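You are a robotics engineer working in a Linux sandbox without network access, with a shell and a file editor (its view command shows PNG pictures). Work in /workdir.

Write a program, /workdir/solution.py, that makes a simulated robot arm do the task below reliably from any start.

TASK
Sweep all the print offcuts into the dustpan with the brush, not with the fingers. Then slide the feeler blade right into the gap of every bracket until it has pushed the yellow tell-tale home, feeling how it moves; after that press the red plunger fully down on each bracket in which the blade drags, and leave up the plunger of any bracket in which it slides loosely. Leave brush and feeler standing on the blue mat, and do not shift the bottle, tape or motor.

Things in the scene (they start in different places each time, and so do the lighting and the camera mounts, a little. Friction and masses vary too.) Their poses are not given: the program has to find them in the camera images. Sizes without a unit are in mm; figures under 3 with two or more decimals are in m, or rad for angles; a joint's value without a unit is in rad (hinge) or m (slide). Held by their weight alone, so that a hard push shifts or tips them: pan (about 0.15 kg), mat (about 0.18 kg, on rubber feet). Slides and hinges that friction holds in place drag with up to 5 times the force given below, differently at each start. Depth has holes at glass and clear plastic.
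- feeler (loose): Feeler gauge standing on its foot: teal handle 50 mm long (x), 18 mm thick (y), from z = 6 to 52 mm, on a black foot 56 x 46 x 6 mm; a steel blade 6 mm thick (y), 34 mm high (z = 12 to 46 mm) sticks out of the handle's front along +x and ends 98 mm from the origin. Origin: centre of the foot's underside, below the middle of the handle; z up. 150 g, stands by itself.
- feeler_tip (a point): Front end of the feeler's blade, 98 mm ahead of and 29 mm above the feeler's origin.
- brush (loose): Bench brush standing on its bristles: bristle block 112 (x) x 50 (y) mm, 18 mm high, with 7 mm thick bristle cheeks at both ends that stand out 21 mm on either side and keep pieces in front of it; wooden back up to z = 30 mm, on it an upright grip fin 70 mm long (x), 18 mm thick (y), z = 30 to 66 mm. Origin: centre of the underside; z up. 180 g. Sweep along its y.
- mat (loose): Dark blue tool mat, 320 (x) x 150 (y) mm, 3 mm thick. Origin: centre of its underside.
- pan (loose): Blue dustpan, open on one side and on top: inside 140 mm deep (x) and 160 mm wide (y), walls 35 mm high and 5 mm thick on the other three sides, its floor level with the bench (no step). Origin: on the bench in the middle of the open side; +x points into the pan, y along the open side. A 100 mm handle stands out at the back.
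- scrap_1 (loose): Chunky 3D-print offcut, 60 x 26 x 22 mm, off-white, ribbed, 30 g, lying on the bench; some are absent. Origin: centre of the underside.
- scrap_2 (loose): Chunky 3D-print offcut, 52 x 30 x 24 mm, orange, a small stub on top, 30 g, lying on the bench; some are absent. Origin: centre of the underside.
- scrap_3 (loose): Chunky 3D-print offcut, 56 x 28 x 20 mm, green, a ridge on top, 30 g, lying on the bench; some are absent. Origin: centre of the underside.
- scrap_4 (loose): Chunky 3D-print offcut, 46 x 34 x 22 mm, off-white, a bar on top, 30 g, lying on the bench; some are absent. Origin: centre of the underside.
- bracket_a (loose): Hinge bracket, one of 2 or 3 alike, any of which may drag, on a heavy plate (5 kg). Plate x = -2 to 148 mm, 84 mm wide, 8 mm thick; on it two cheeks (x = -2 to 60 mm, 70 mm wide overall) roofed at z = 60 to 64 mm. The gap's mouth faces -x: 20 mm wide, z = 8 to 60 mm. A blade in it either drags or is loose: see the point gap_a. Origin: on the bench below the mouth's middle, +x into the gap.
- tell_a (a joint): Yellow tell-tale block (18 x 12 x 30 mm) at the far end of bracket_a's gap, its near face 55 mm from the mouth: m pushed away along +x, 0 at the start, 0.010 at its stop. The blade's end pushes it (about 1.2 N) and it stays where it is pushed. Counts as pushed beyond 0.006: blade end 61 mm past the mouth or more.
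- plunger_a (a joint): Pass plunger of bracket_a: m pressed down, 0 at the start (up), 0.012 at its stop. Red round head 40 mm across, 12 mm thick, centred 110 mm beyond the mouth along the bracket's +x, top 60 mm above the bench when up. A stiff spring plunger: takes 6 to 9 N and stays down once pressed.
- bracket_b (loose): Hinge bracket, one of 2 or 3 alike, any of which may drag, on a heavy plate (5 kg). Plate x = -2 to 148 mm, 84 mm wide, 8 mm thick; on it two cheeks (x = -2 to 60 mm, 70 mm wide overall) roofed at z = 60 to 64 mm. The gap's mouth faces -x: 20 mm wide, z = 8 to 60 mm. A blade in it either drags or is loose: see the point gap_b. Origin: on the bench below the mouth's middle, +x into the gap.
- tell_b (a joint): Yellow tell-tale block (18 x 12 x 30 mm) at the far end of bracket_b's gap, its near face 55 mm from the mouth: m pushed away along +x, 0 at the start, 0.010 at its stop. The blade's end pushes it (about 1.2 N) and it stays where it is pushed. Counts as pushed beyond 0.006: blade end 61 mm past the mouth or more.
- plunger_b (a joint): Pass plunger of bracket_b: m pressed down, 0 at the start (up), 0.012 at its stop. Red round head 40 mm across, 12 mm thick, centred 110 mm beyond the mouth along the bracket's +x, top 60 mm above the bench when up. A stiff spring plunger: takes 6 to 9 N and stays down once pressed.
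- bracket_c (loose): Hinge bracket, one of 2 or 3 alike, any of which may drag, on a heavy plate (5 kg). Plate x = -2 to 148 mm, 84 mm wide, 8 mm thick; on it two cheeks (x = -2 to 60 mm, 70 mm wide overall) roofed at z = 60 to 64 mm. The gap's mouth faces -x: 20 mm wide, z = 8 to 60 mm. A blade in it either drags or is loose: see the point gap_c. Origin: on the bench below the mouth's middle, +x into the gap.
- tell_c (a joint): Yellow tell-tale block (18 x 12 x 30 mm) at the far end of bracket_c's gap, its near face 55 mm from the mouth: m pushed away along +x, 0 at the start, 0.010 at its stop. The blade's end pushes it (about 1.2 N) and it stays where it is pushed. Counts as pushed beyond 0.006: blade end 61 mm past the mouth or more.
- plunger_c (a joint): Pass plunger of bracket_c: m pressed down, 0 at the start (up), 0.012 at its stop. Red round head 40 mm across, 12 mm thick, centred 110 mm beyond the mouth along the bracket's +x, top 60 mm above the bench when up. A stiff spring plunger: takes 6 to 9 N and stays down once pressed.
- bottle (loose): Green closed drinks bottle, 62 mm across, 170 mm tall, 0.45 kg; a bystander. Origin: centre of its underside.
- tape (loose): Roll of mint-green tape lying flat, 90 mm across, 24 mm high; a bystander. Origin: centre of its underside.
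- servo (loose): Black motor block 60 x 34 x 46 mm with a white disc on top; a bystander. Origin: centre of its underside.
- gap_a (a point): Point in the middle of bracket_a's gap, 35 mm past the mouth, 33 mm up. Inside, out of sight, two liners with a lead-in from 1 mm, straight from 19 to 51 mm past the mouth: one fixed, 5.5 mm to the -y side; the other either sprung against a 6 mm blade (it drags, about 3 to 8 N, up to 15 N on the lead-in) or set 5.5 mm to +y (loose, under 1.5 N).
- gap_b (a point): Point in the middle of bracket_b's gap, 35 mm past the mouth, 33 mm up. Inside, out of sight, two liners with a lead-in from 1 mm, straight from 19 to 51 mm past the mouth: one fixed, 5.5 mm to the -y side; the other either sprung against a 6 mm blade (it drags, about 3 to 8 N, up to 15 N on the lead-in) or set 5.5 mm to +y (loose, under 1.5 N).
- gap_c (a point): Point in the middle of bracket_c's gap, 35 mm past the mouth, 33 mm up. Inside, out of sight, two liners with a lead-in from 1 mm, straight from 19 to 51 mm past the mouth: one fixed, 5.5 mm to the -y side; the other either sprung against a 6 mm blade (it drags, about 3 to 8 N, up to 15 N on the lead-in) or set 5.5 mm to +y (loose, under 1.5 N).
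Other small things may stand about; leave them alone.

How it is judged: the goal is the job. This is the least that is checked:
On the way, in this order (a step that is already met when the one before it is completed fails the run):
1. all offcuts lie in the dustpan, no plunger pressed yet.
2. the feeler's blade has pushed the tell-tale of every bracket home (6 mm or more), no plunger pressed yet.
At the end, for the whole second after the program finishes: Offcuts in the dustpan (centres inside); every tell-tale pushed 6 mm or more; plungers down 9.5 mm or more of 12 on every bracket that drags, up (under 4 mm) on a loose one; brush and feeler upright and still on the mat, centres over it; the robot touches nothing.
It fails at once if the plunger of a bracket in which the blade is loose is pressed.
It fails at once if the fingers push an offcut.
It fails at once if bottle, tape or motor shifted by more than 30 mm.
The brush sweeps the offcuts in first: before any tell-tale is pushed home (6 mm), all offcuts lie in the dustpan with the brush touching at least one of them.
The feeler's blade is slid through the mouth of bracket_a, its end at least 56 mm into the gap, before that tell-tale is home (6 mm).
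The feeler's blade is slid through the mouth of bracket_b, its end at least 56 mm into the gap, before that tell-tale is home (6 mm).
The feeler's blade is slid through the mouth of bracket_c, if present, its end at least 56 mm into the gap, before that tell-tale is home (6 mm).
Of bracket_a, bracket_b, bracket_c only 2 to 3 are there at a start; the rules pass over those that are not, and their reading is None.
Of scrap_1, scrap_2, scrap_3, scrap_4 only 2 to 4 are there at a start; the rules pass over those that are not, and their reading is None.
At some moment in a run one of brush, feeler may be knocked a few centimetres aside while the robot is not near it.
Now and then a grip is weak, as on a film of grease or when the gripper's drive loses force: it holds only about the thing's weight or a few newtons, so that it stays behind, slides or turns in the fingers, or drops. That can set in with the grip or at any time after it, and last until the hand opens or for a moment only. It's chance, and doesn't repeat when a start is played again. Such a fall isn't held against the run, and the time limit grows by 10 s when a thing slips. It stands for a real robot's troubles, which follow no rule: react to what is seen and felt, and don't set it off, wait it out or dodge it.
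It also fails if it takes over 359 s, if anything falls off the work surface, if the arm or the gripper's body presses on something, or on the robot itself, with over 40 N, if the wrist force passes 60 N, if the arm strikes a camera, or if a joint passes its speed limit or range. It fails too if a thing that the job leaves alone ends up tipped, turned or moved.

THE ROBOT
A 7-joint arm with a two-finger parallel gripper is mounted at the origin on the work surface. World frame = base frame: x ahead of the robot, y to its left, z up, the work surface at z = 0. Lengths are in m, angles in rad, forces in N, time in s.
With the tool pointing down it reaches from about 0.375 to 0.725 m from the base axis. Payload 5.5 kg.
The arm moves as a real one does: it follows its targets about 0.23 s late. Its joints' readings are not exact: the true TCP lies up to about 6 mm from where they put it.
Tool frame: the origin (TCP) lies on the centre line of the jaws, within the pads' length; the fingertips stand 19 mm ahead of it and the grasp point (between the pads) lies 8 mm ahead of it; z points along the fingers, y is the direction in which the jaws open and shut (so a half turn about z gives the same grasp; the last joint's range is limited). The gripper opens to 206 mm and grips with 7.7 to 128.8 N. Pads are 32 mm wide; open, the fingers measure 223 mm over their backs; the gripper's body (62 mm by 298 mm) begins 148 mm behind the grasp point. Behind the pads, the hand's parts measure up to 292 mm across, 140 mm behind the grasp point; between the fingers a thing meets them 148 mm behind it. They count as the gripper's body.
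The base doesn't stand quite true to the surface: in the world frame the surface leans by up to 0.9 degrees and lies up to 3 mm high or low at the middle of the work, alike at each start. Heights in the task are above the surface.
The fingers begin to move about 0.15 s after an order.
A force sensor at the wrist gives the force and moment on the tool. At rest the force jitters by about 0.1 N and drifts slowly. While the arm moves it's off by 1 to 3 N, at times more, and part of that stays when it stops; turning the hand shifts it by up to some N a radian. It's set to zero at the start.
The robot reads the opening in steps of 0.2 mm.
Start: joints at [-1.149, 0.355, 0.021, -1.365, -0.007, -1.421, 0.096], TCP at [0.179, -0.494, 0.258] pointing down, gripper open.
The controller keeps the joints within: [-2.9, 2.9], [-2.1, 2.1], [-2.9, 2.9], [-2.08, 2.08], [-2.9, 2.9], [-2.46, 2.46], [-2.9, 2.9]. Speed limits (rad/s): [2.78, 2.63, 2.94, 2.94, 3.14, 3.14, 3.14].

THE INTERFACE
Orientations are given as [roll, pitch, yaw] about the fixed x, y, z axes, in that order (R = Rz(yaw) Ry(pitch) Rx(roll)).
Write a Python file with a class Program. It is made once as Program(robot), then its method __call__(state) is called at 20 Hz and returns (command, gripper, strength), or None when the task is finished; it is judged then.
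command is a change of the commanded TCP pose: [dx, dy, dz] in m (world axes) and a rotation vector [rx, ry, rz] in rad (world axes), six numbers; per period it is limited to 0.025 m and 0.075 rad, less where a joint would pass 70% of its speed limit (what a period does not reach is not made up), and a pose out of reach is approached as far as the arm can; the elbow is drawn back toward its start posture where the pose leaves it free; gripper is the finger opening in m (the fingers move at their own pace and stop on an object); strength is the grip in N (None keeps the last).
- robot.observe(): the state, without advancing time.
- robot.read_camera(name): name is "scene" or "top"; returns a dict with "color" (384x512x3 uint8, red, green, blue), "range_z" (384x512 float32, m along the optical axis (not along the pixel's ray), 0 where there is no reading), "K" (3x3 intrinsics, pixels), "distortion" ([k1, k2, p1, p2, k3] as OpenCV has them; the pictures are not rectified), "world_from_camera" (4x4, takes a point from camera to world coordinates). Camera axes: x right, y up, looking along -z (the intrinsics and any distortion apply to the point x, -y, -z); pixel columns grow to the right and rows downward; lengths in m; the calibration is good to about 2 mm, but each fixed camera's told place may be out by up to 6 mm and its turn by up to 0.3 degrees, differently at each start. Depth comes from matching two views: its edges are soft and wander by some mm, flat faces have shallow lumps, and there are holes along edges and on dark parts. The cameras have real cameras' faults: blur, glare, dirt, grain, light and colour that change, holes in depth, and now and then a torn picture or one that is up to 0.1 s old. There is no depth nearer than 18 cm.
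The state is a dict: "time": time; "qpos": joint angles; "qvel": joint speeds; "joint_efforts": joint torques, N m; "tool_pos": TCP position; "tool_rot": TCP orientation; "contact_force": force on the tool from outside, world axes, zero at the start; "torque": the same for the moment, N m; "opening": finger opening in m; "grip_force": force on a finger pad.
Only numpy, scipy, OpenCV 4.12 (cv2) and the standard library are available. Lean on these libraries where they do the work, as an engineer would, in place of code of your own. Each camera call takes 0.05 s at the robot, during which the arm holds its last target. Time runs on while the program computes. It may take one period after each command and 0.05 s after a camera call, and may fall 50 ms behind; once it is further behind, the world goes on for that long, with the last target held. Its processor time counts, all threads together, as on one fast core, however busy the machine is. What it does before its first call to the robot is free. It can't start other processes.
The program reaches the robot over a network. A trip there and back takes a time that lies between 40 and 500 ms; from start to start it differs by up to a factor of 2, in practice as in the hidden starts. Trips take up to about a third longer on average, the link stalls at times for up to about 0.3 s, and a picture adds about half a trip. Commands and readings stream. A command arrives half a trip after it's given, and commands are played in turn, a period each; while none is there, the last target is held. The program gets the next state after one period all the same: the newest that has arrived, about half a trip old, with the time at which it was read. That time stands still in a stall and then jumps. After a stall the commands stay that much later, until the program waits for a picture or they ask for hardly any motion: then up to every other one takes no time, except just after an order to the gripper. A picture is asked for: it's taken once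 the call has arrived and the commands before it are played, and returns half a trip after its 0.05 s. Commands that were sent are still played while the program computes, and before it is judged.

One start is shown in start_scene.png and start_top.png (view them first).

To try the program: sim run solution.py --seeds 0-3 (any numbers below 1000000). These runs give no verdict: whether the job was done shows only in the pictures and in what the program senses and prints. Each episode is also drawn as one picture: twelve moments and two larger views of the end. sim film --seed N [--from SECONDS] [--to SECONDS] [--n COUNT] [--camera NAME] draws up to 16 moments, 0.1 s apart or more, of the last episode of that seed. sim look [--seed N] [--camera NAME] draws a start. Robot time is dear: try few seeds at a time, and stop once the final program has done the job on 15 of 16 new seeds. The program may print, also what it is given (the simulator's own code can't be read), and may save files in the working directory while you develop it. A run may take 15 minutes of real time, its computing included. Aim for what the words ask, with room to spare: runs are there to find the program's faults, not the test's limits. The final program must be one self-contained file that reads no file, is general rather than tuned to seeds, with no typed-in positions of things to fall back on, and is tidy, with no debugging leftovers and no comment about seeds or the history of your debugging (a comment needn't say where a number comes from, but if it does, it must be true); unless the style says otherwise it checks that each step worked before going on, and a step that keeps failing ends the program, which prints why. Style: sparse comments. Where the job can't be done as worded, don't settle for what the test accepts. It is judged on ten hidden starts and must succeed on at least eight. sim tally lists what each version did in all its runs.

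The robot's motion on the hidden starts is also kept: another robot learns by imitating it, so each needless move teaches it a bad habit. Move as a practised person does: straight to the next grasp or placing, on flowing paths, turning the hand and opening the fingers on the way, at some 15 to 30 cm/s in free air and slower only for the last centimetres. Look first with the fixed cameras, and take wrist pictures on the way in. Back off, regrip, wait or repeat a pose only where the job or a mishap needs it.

View /workdir/start_scene.png

View /workdir/start_top.png

```bash
cd /workdir; ls -la; sim --help; sim run --help; sim look --help; sim film --help; nproc; python3 -c "import sys; print(sys.version)"; pip list 2>/dev/null
```

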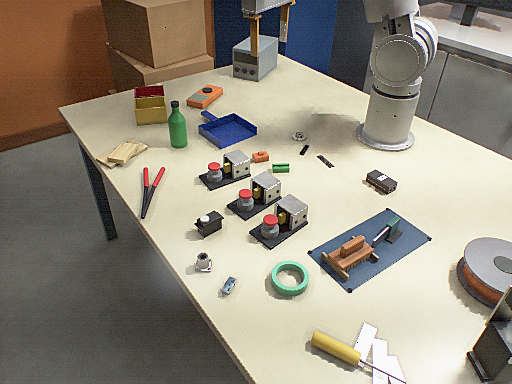

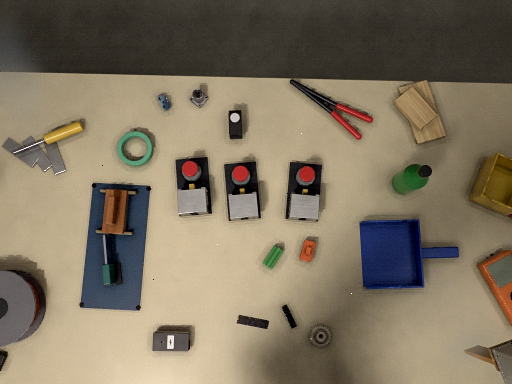

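```text
total 684
drwxr-xr-x  3 agent agent   4096 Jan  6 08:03 .
drwxr-xr-x 23 root  root    4096 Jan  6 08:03 ..
drwxr-xr-x  2 agent agent   4096 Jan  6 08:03 pics
-rw-r--r--  1 agent agent 382847 Jan  1  1970 start_scene.png
-rw-r--r--  1 agent agent 299013 Jan  1  1970 start_top.png
usage: sim [-h] {run,look,film,tally} ...

positional arguments:
  {run,look,film,tally}

options:
  -h, --help            show this help message and exit
usage: sim run [-h] [--seeds SEEDS] [--film] program

positional arguments:
  program

options:
  -h, --help     show this help message and exit
  --seeds SEEDS
  --film
usage: sim look [-h] [--seed SEED] [--camera CAMERA]

options:
  -h, --help       show this help message and exit
  --seed SEED
  --camera CAMERA
usage: sim film [-h] [--seed SEED] [--from START] [--to STOP] [--n N]
                [--camera CAMERA]

options:
  -h, --help       show this help message and exit
  --seed SEED
  --from START
  --to STOP
  --n N
  --camera CAMERA
4
3.13.15 (main, Aug  5 2026, 12:25:43) [GCC 15.3.0]
```

```bash
cd /workdir; for s in 1 2 3 4 5 6 7 8; do sim look --seed $s --camera top; done; ls -la pics; python3 -c "import cv2,scipy,numpy;print(cv2.__version__,scipy.__version__,numpy.__version__)"; python3 -c "import matplotlib"; sim tally
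```

```text
picture: /workdir/pics/look_1.png
picture: /workdir/pics/look_2.png
picture: /workdir/pics/look_3.png
picture: /workdir/pics/look_4.png
picture: /workdir/pics/look_5.png
picture: /workdir/pics/look_6.png
picture: /workdir/pics/look_7.png
picture: /workdir/pics/look_8.png
total 2120
drwxr-xr-x 2 agent agent   4096 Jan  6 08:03 .
drwxr-xr-x 3 agent agent   4096 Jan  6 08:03 ..
-rw-r--r-- 1 agent agent 225256 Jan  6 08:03 look_1.png
-rw-r--r-- 1 agent agent 375467 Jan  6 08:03 look_2.png
-rw-r--r-- 1 agent agent 272687 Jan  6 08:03 look_3.png
-rw-r--r-- 1 agent agent 222861 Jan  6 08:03 look_4.png
-rw-r--r-- 1 agent agent 204851 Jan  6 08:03 look_5.png
-rw-r--r-- 1 agent agent 392920 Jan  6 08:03 look_6.png
-rw-r--r-- 1 agent agent 212530 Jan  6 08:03 look_7.png
-rw-r--r-- 1 agent agent 245068 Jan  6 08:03 look_8.png
4.12.0 1.16.1 2.3.5
no runs yet
Traceback (most recent call last):
  File "<string>", line 1, in <module>
    import matplotlib
ModuleNotFoundError: No module named 'matplotlib'
```

```bash
cd /workdir; mkdir -p dev data; python3 -c "
import cv2,numpy as np
im=[cv2.imread(f'pics/look_{i}.png') for i in range(1,9)]
print(im[0].shape)
im.append(cv2.imread('start_top.png'))
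cv2.imwrite('dev/m.png',np.vstack([np.hstack(im[i*3:i*3+3]) for i in range(3)]))"
```

View /workdir/dev/m.png

```text
(384, 512, 3)
```

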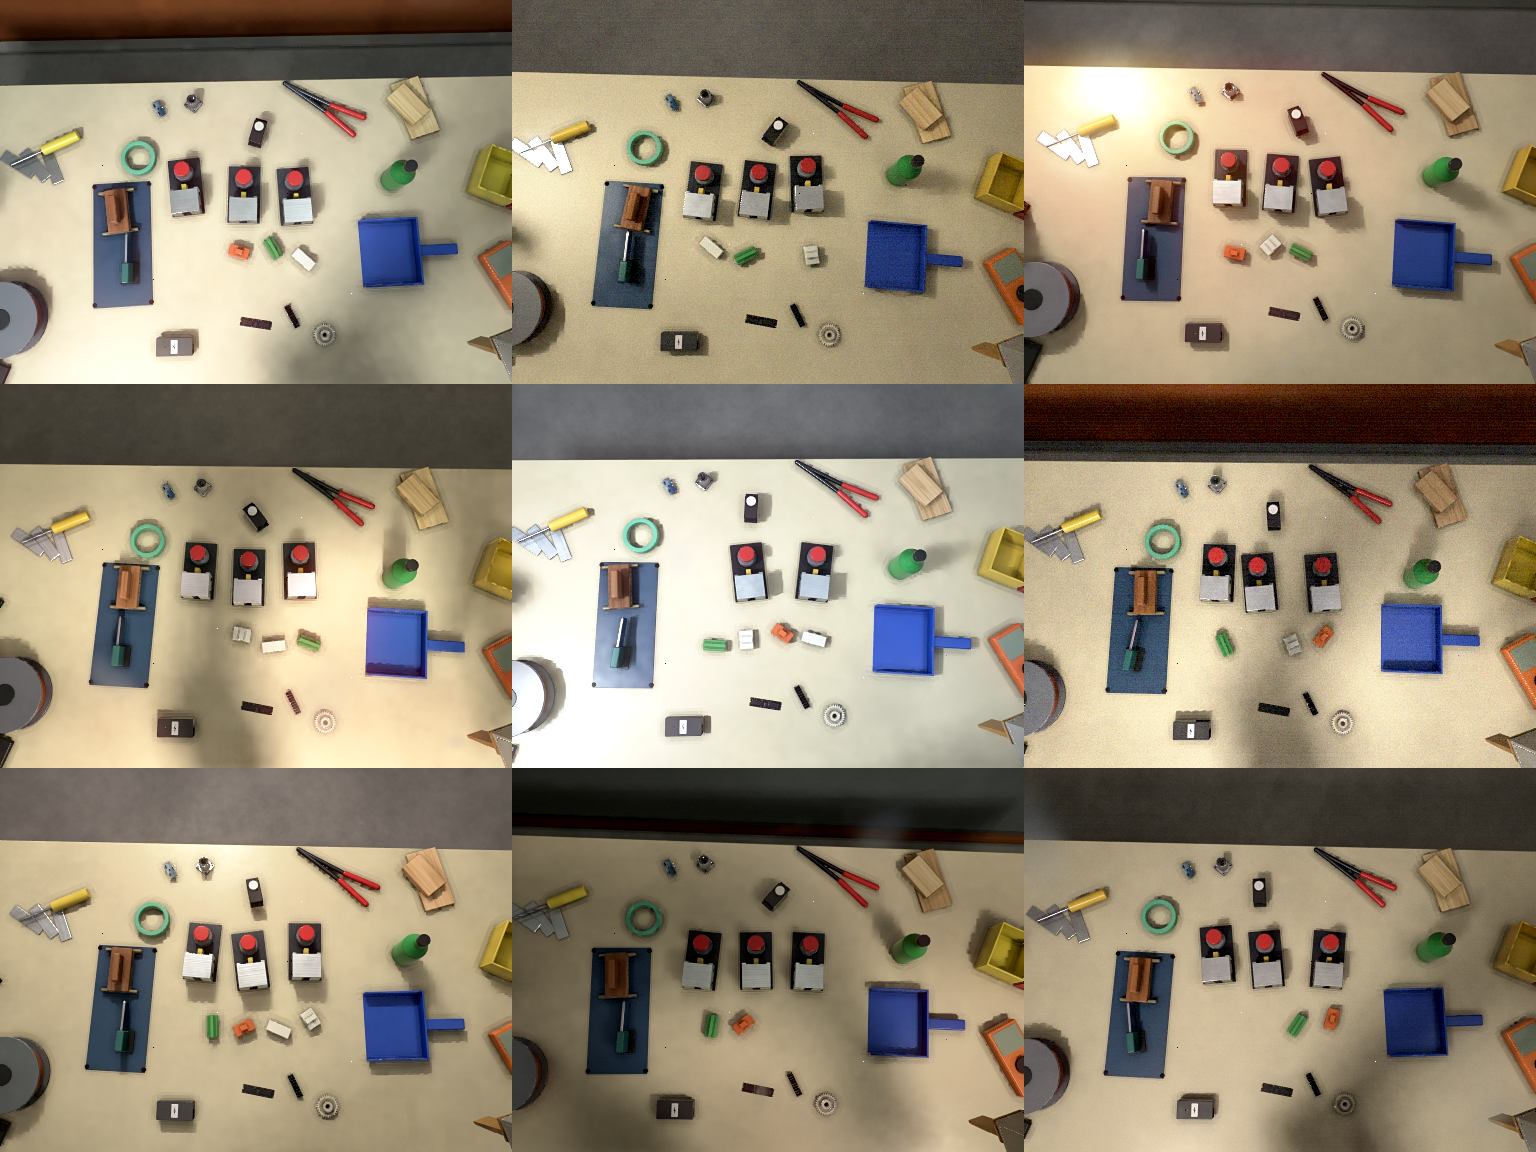

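```bash
cd /workdir; cat > dev/cap.py <<'E'
import pickle,time,os,glob
class Program:
    def __init__(s,robot):
        s.r=robot
    def __call__(s,st):
        fr=[]
        print(st)
        for i in range(3):
            for c in('top','scene'):
                fr.append((c,s.r.read_camera(c)))
                print(c,s.r.observe()['time'])
        n=int(time.time()*1000)
        pickle.dump(fr,open(f'/workdir/data/cap_{n}.pkl','wb'))
        print('saved',n)
        return None
E
time sim run dev/cap.py --seeds 1-4; ls data pics
```

```text
seed 1: ran (3.09 s)
  peaks (forces smoothed over 0.04 s; joint_speed as a share of its limit): {'wrist_N': 0.04, 'joint_speed': 0.0}
  printed:
    {'time': 0.0, 'qpos': array([-1.14849277,  0.35518671,  0.0212611 , -1.36595728, -0.00732461,
           -1.42148619,  0.09548548]), 'qvel': array([-2.24747828e-03, -8.48975119e-05,  2.76665549e-03,  2.18518145e-03,
            1.49783895e-03,  2.22580805e-03,  1.17183642e-03]), 'joint_efforts': array([-1.48334666e-01, -6.30826058e+01, -3.39936775e+00,  2.89666223e+01,
           -2.07423191e+00,  1.00814737e-01,  2.02945233e-02]), 'tool_pos': array([ 0.178876  , -0.49319578,  0.2570845 ]), 'tool_rot': array([-3.14153352e+00,  9.69752315e-04, -1.22294723e+00]), 'contact_force': array([0., 0., 0.]), 'torque': array([ 0.00272803, -0.00624161,  0.00184665]), 'grip_force': 0.0, 'opening': 0.20563199999999998}
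    top 0.2167
    scene 0.525
    top 0.8167
    scene 1.1083
    top 1.4083
    scene 1.7083
    saved 1799222650603
seed 2: ran (2.53 s)
  peaks (forces smoothed over 0.04 s; joint_speed as a share of its limit): {'wrist_N': 0.04, 'joint_speed': 0.0}
  printed:
    {'time': 0.0, 'qpos': array([-1.14844647,  0.35518788,  0.02128323, -1.36592625, -0.00736204,
           -1.42145859,  0.09550841]), 'qvel': array([ 0.00156491,  0.00094486,  0.00152675, -0.00192916,  0.00117923,
            0.0009089 ,  0.00037403]), 'joint_efforts': array([-1.51754031e-01, -6.31031960e+01, -3.43289429e+00,  2.89396748e+01,
           -2.08806862e+00,  9.37216759e-02, -3.61810525e-03]), 'tool_pos': array([ 0.17890747, -0.49321824,  0.25709636]), 'tool_rot': array([-3.14155724e+00,  9.09596160e-04, -1.22289775e+00]), 'contact_force': array([0., 0., 0.]), 'torque': array([ 0.00068705,  0.00358436, -0.00195218]), 'grip_force': 0.0, 'opening': 0.20563199999999998}
    top 0.15
    scene 0.3583
    top 0.5667
    scene 0.775
    top 0.975
    scene 1.1833
    saved 1799222649748
seed 3: ran (3.13 s)
  peaks (forces smoothed over 0.04 s; joint_speed as a share of its limit): {'wrist_N': 0.04, 'joint_speed': 0.0}
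  printed:
    {'time': 0.0, 'qpos': array([-1.14847983,  0.35518169,  0.02124886, -1.36593016, -0.0072783 ,
           -1.42150432,  0.09551926]), 'qvel': array([ 2.17705198e-04,  1.45423875e-03, -5.29286081e-04, -1.32823488e-03,
           -7.11772700e-05, -1.30363900e-03,  3.74577181e-05]), 'joint_efforts': array([-1.28979610e-01, -6.30936167e+01, -3.42118274e+00,  2.89191886e+01,
           -2.08865181e+00,  1.06741825e-01,  2.49761969e-02]), 'tool_pos': array([ 0.17889684, -0.49319074,  0.25709459]), 'tool_rot': array([-3.14149102e+00,  9.59845671e-04, -1.22298662e+00]), 'contact_force': array([0., 0., 0.]), 'torque': array([-0.00181562, -0.00252405, -0.00385971]), 'grip_force': 0.0, 'opening': 0.20563199999999998}
    top 0.225
    scene 0.5083
    top 0.8167
    scene 1.1333
    top 1.4417
    scene 1.7417
    saved 1799222649990
seed 4: ran (2.78 s)
  peaks (forces smoothed over 0.04 s; joint_speed as a share of its limit): {'wrist_N': 0.04, 'joint_speed': 0.0}
  printed:
    {'time': 0.0, 'qpos': array([-1.14848467,  0.35518816,  0.02127351, -1.36590257, -0.00731743,
           -1.42150666,  0.0954446 ]), 'qvel': array([-7.90181447e-04, -1.12061337e-03, -1.20483589e-03,  5.61115690e-04,
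            9.18687511e-04, -2.50265841e-04,  3.07659240e-05]), 'joint_efforts': array([-1.43703885e-01, -6.31213504e+01, -3.42938016e+00,  2.89437886e+01,
           -2.09885645e+00,  1.23253069e-01, -9.05227685e-03]), 'tool_pos': array([ 0.17889705, -0.49320832,  0.25710245]), 'tool_rot': array([-3.14151901e+00,  9.38102161e-04, -1.22288806e+00]), 'contact_force': array([0., 0., 0.]), 'torque': array([ 0.00716908, -0.00514914,  0.00769878]), 'grip_force': 0.0, 'opening': 0.20563199999999998}
    top 0.1917
    scene 0.4167
    top 0.675
    scene 0.9167
    top 1.175
    scene 1.4167
    saved 1799222649881
4 run
data:
cap_1799222649748.pkl
cap_1799222649881.pkl
cap_1799222649990.pkl
cap_1799222650603.pkl

pics:
look_1.png
look_2.png
look_3.png
look_4.png
look_5.png
look_6.png
look_7.png
look_8.png

real	0m8.370s
user	0m0.028s
sys	0m0.012s
```

```bash
cd /workdir; cat > dev/v1.py <<'E'
import pickle,glob,numpy as np,cv2
np.set_printoptions(precision=4,suppress=True)
def cloud(f):
    h,w=f['range_z'].shape
    uv=np.stack(np.meshgrid(np.arange(w),np.arange(h)),-1).reshape(-1,1,2).astype(np.float64)
    n=cv2.undistortPoints(uv,np.array(f['K']),np.array(f['distortion'])).reshape(h,w,2)
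    z=f['range_z'];P=np.stack([n[...,0]*z,-n[...,1]*z,-z],-1)
    T=np.array(f['world_from_camera']);return P@T[:3,:3].T+T[:3,3]
rows=[]
for p in sorted(glob.glob('data/cap_*.pkl')):
    fr=pickle.load(open(p,'rb'))
    row=[]
    for c,f in fr[:2]:
        print(c,f.keys(),f['K'],f['distortion'],f['world_from_camera'],sep='\n')
        P=cloud(f)
        m=(f['range_z']>0)&(abs(P[...,2])<.02)&(P[...,0]>.25)&(P[...,0]<.85)&(abs(P[...,1])<.45)
        Q=P[m]
        for t in(.008,.004,.003):
            A=np.c_[Q[:,:2],np.ones(len(Q))];co=np.linalg.lstsq(A,Q[:,2],rcond=None)[0];r=Q[:,2]-A@co;Q=Q[abs(r)<t]
        print('plane',co,r.std(), co@[.55,0,1])
        H=P[...,2]-(P[...,0]*co[0]+P[...,1]*co[1]+co[2])
        v=cv2.applyColorMap(np.clip((H+.01)/.08*255,0,255).astype(np.uint8),cv2.COLORMAP_TURBO);v[f['range_z']==0]=0
        rows.append(np.hstack([cv2.resize(x,None,fx=2,fy=2,interpolation=cv2.INTER_NEAREST) for x in(f['color'][...,::-1],v)]))
cv2.imwrite('dev/m.png',np.vstack(rows[:2]))
cv2.imwrite('dev/m2.png',np.vstack(rows[2:4]))
E
python3 dev/v1.py
```

View /workdir/dev/m.png

```text
top
dict_keys(['color', 'range_z', 'K', 'distortion', 'world_from_camera'])
[[472.     0.   259.42]
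 [  0.   472.   197.34]
 [  0.     0.     1.  ]]
[0. 0. 0. 0. 0.]
[[ 0.0146  0.9879 -0.1542  0.4341]
 [-0.9997  0.017   0.0147 -0.0147]
 [ 0.0171  0.154   0.9879  1.2273]
 [ 0.      0.      0.      1.    ]]
plane [-0.0022  0.011   0.0014] 0.0021055058512208977 0.00019556028609041135
scene
dict_keys(['color', 'range_z', 'K', 'distortion', 'world_from_camera'])
[[391.672   0.    253.028]
 [  0.    391.672 173.652]
 [  0.      0.      1.   ]]
[0. 0. 0. 0. 0.]
[[-0.7902 -0.3839  0.4778  1.1915]
 [ 0.6128 -0.4819  0.6263  0.7239]
 [-0.0102  0.7877  0.616   0.7812]
 [ 0.      0.      0.      1.    ]]
plane [-0.0063  0.0136  0.0016] 0.002047584420593581 -0.0018311633809353224
top
dict_keys(['color', 'range_z', 'K', 'distortion', 'world_from_camera'])
[[472.     0.   259.42]
 [  0.   472.   197.34]
 [  0.     0.     1.  ]]
[0. 0. 0. 0. 0.]
[[ 0.0118  0.987  -0.1604  0.4238]
 [-0.9997  0.0079 -0.0248 -0.0448]
 [-0.0233  0.1606  0.9867  1.2252]
 [ 0.      0.      0.      1.    ]]
plane [-0.0069  0.0093  0.0047] 0.002105364395398351 0.0008941331991778037
scene
dict_keys(['color', 'range_z', 'K', 'distortion', 'world_from_camera'])
[[391.672   0.    253.028]
 [  0.    391.672 173.652]
 [  0.      0.      1.   ]]
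[0. 0. 0. 0. 0.]
[[-0.7792 -0.3788  0.4994  1.1883]
 [ 0.6268 -0.4763  0.6167  0.7335]
 [ 0.0043  0.7935  0.6085  0.7822]
 [ 0.      0.      0.      1.    ]]
plane [-0.01    0.0117  0.0117] 0.0020440338921728306 0.0062401454942963746
top
dict_keys(['color', 'range_z', 'K', 'distortion', 'world_from_camera'])
[[472.     0.   259.42]
 [  0.   472.   197.34]
 [  0.     0.     1.  ]]
[0. 0. 0. 0. 0.]
[[ 0.0232  0.9919 -0.1245  0.4472]
 [-0.9996  0.0209 -0.0195 -0.0316]
 [-0.0168  0.1249  0.992   1.228 ]
 [ 0.      0.      0.      1.    ]]
plane [-0.0062  0.0075  0.0139] 0.002114058719626698 0.010487547838308155
scene
dict_keys(['color', 'range_z', 'K', 'distortion', 'world_from_camera'])
[[391.672   0.    253.028]
 [  0.    391.672 173.652]
 [  0.      0.      1.   ]]
[0. 0. 0. 0. 0.]
[[-0.7911 -0.3775  0.4814  1.1907]
 [ 0.6117 -0.4925  0.619   0.7084]
 [ 0.0034  0.7842  0.6205  0.7823]
 [ 0.      0.      0.      1.    ]]
plane [-0.0037  0.0086  0.0066] 0.0020882165241975746 0.004579582407587081
top
dict_keys(['color', 'range_z', 'K', 'distortion', 'world_from_camera'])
[[472.     0.   259.42]
 [  0.   472.   197.34]
 [  0.     0.     1.  ]]
[0. 0. 0. 0. 0.]
[[-0.02    0.9871 -0.1586  0.4227]
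 [-0.9997 -0.0219 -0.0103 -0.0317]
 [-0.0137  0.1584  0.9873  1.2219]
 [ 0.      0.      0.      1.    ]]
plane [-0.0069  0.0155  0.0025] 0.0021123415655891794 -0.0012918793881799531
scene
dict_keys(['color', 'range_z', 'K', 'distortion', 'world_from_camera'])
[[391.672   0.    253.028]
 [  0.    391.672 173.652]
 [  0.      0.      1.   ]]
[0. 0. 0. 0. 0.]
[[-0.7843 -0.3743  0.4948  1.1748]
 [ 0.6202 -0.4941  0.6093  0.6965]
 [ 0.0164  0.7847  0.6197  0.7569]
 [ 0.      0.      0.      1.    ]]
plane [-0.0059  0.0132  0.0008] 0.0020243931329898372 -0.0024216895468534773
```

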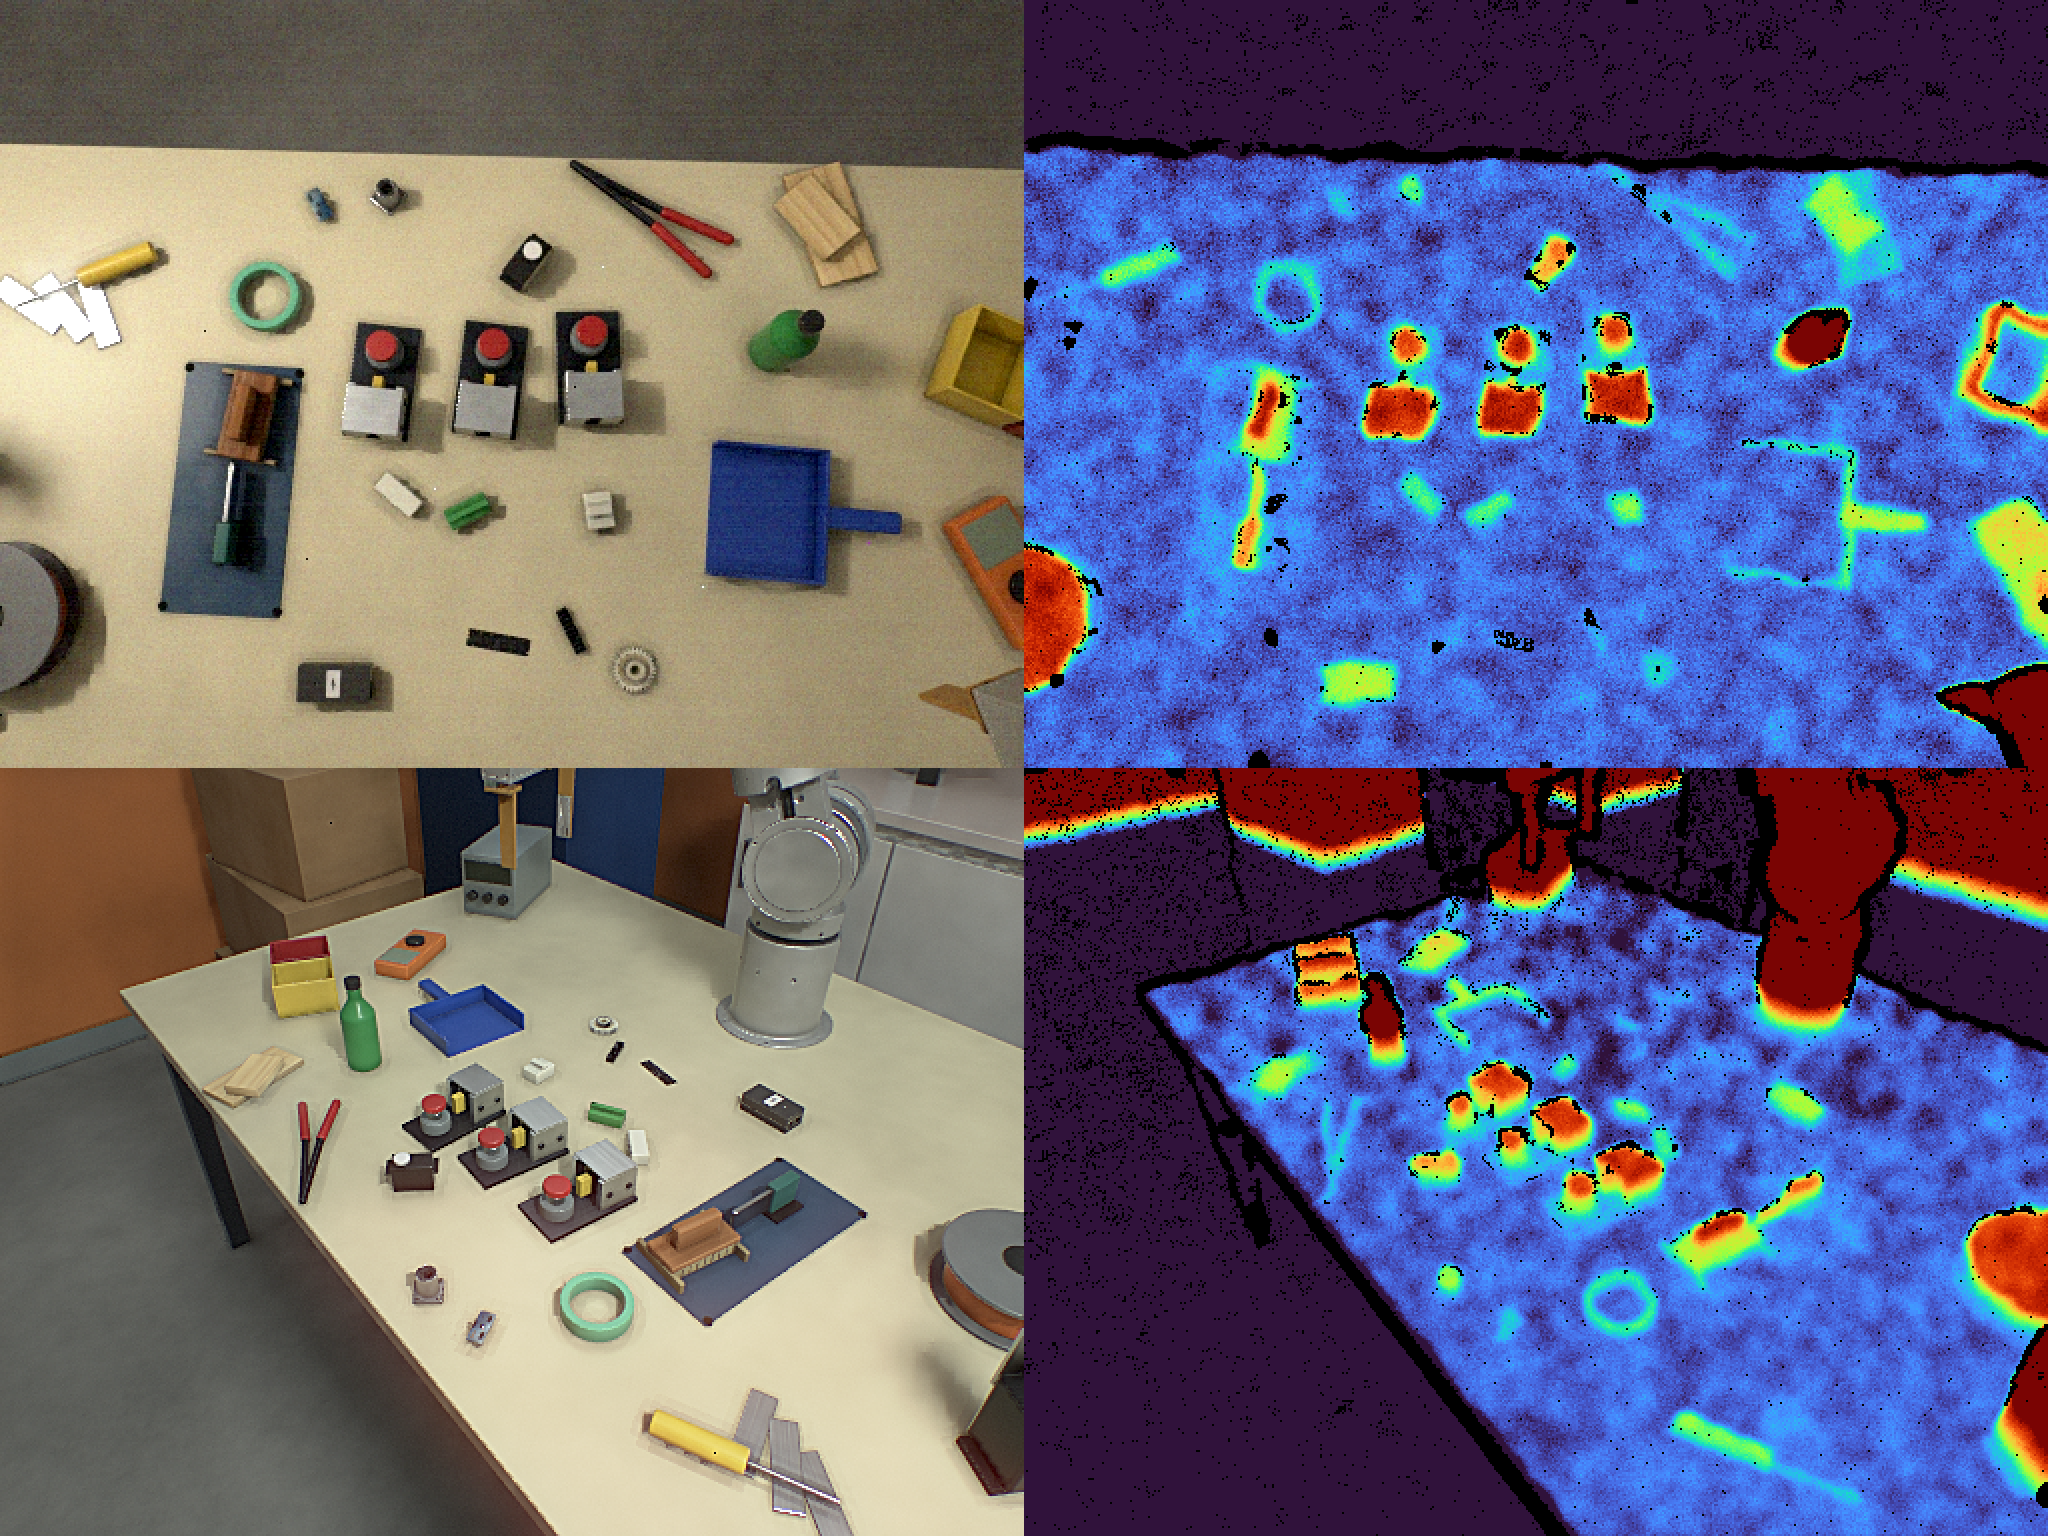

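```bash
cd /workdir; which gcc cc g++ clang; cat > dev/v2.py <<'E'
import pickle,glob,numpy as np,cv2
rows=[]
for p in sorted(glob.glob('data/cap_*.pkl'))[1:4:2]:
    fr=pickle.load(open(p,'rb'))
    a=fr[0][1]['color'][135:325,70:340,::-1];b=fr[1][1]['color'][110:300,180:450,::-1]
    rows.append(cv2.resize(np.hstack([a,b]),None,fx=3.7,fy=3.7,interpolation=cv2.INTER_CUBIC))
    d=[f['range_z'] for c,f in fr if c=='top'];m=(d[0]>0)&(d[1]>0)&(d[0]<1.3)
    e=cv2.GaussianBlur(np.where(m,d[0]-d[1],0),(0,0),2);print(np.std(e[m]),np.median((d[0]-d[1])[m]))
cv2.imwrite('dev/m.png',np.vstack(rows))
E
python3 dev/v2.py
```

View /workdir/dev/m.png

```text
0.0022251608 -9.918213e-05
0.0022626915 -1.9907951e-05
which: no gcc in (/usr/local/sbin:/usr/local/bin:/usr/sbin:/usr/bin:/sbin:/bin)
which: no cc in (/usr/local/sbin:/usr/local/bin:/usr/sbin:/usr/bin:/sbin:/bin)
which: no g++ in (/usr/local/sbin:/usr/local/bin:/usr/sbin:/usr/bin:/sbin:/bin)
which: no clang in (/usr/local/sbin:/usr/local/bin:/usr/sbin:/usr/bin:/sbin:/bin)
```

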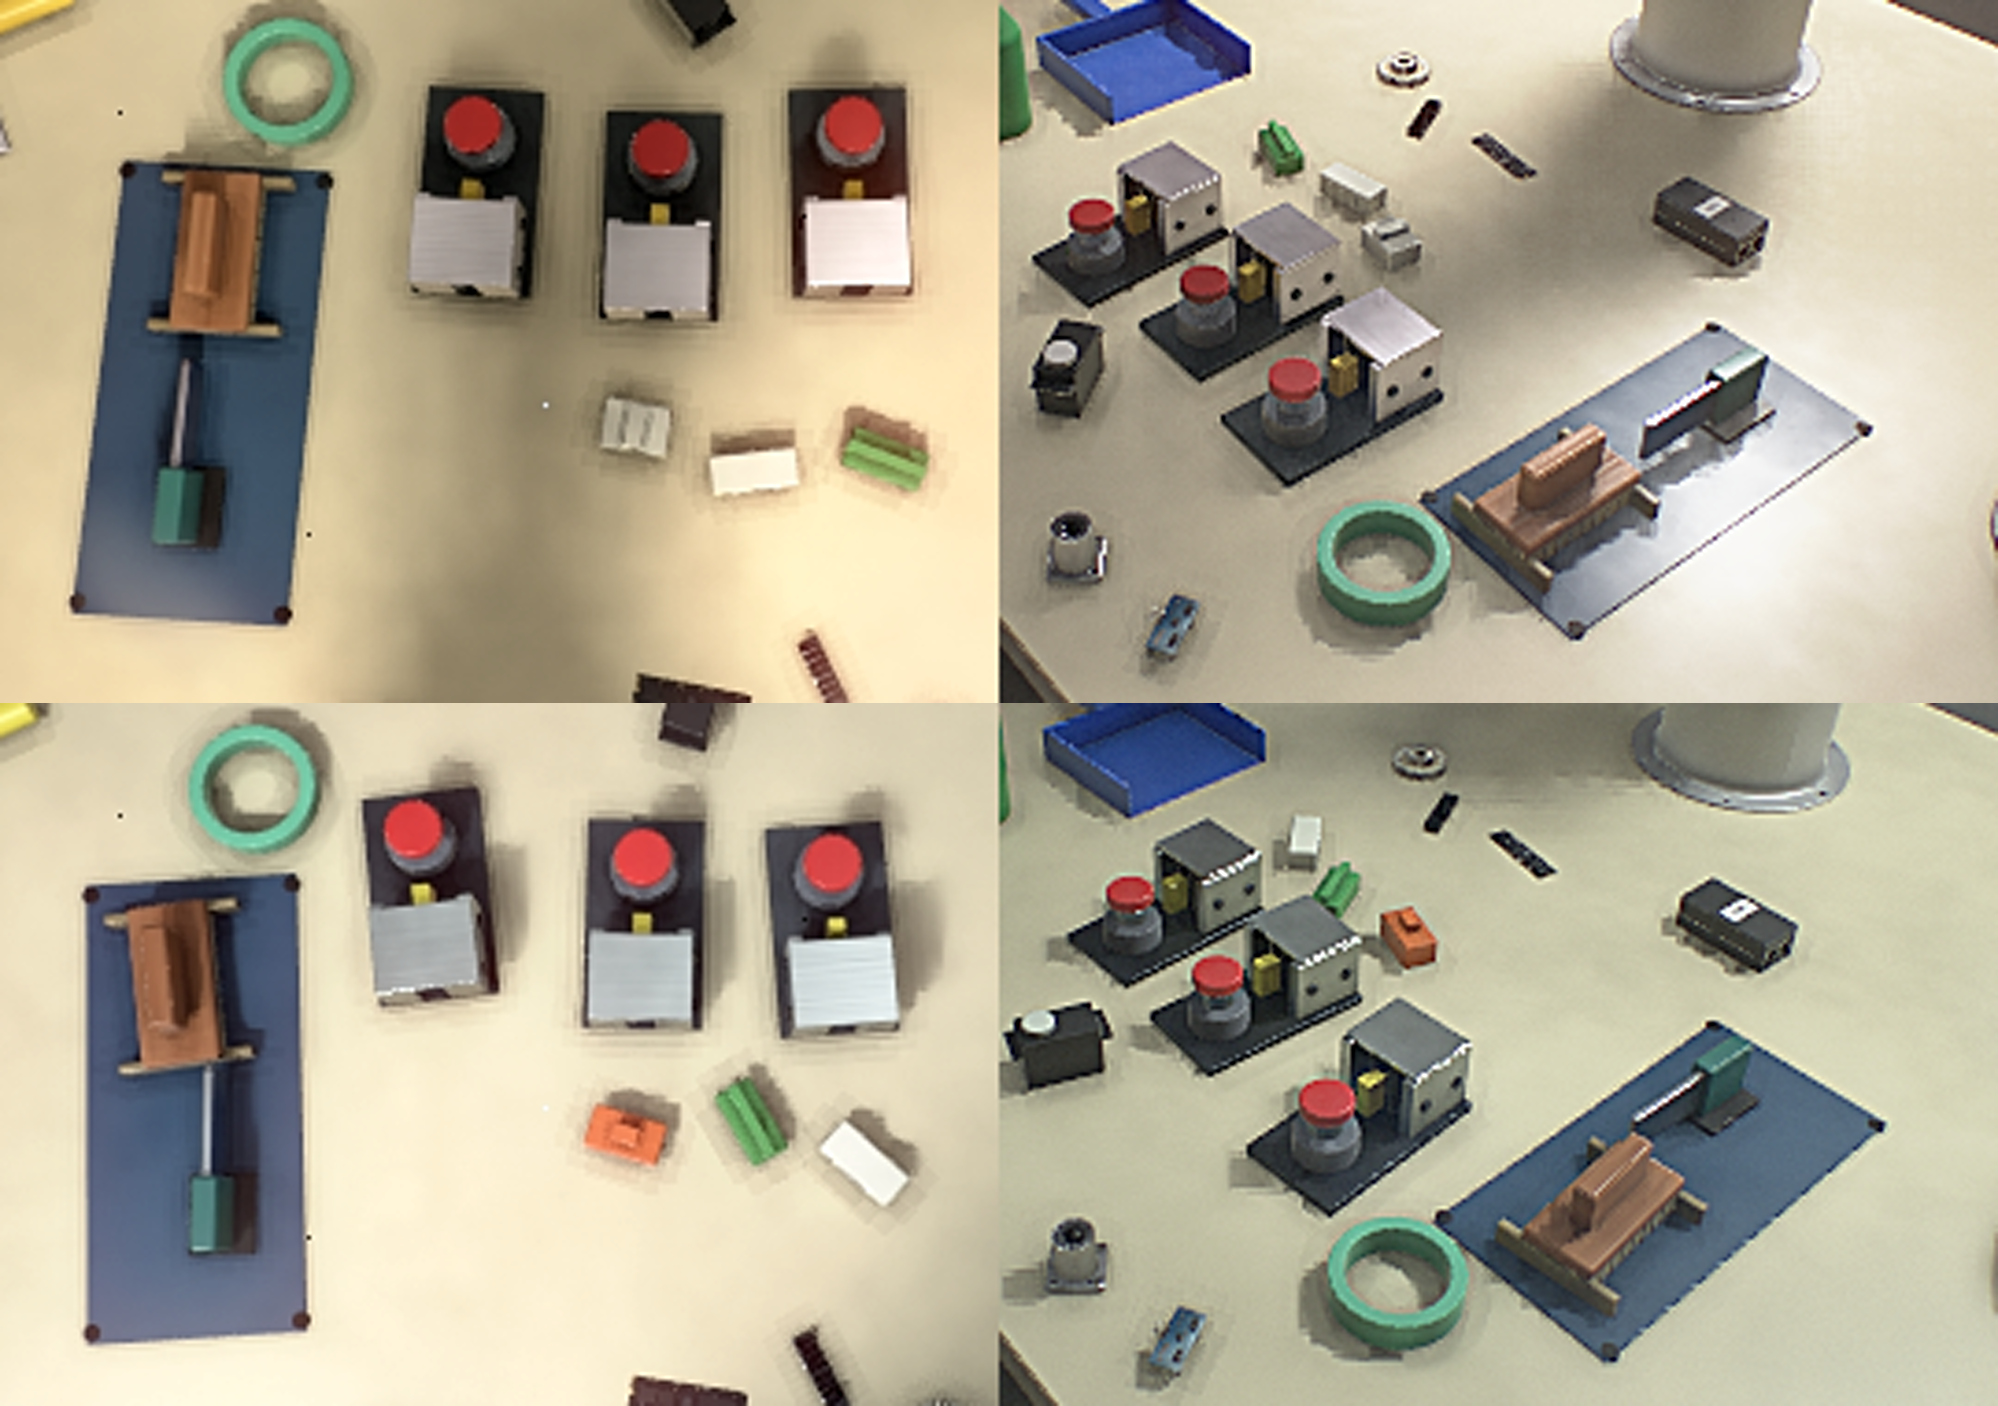

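```bash
cd /workdir; sed -i '/print(st)/d;/print(c,/d' dev/cap.py; sed -i 's/n=int(time.time()\*1000)/n=int(fr[0][1]["color"].sum())/' dev/cap.py; sim run dev/cap.py --seeds 5-20 | grep -v -e peaks -e printed | paste - -
cat > dev/v3.py <<'E'
import pickle,glob,numpy as np,cv2
ims=[];sc=[]
for p in sorted(glob.glob('data/cap_*.pkl')):
    fr=pickle.load(open(p,'rb'))
    for cam in('top','scene'):
        I=np.array([cv2.GaussianBlur(f['color'].astype(np.float32).mean(2),(0,0),1) for c,f in fr if c==cam])
        I/=I.mean((1,2),keepdims=True)
        med=np.median(I,0)
        d=(abs(I-med)>.15).sum((1,2))
        if d.max()>100:
            print(p,cam,d);k=d.argmax();ims.append([f['color'] for c,f in fr if c==cam][k][...,::-1])
    sc.append(np.hstack([fr[0][1]['color'][135:325,60:470,::-1],fr[1][1]['color'][110:300,180:450,::-1]]))
if ims: cv2.imwrite('dev/m2.png',np.hstack(ims[:4]))
sc.append(sc[0]*0)
cv2.imwrite('dev/m.png',np.vstack([np.hstack(sc[i*3:i*3+3]) for i in range(7)]))
E
python3 dev/v3.py
```

View /workdir/dev/m.png

View /workdir/dev/m2.png

```text
seed 5: ran (2.99 s)	    saved 107218257
seed 6: ran (2.92 s)	    saved 78156295
seed 7: ran (2.72 s)	    saved 84410770
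seed 8: ran (3.24 s)	    saved 54163186
seed 9: ran (2.53 s)	    saved 123610364
seed 10: ran (2.83 s)	    saved 88240180
seed 11: ran (3.33 s)	    saved 129357414
seed 12: ran (2.7 s)	    saved 96610353
seed 13: ran (3.17 s)	    saved 77784240
seed 14: ran (3.04 s)	    saved 89393446
seed 15: ran (2.94 s)	    saved 83227262
seed 16: ran (2.68 s)	    saved 90986921
seed 17: ran (3.14 s)	    saved 92180253
seed 18: ran (3.15 s)	    saved 116310549
seed 19: ran (3.18 s)	    saved 74335687
seed 20: ran (2.69 s)	    saved 89321185
16 run	
data/cap_129357414.pkl top [  686 28885  2408]
data/cap_54163186.pkl top [    0     0 37307]
data/cap_89321185.pkl top [112242  52608  30612]
data/cap_89393446.pkl top [  153  3148 86442]
data/cap_89393446.pkl scene [88114  4866  5420]
```

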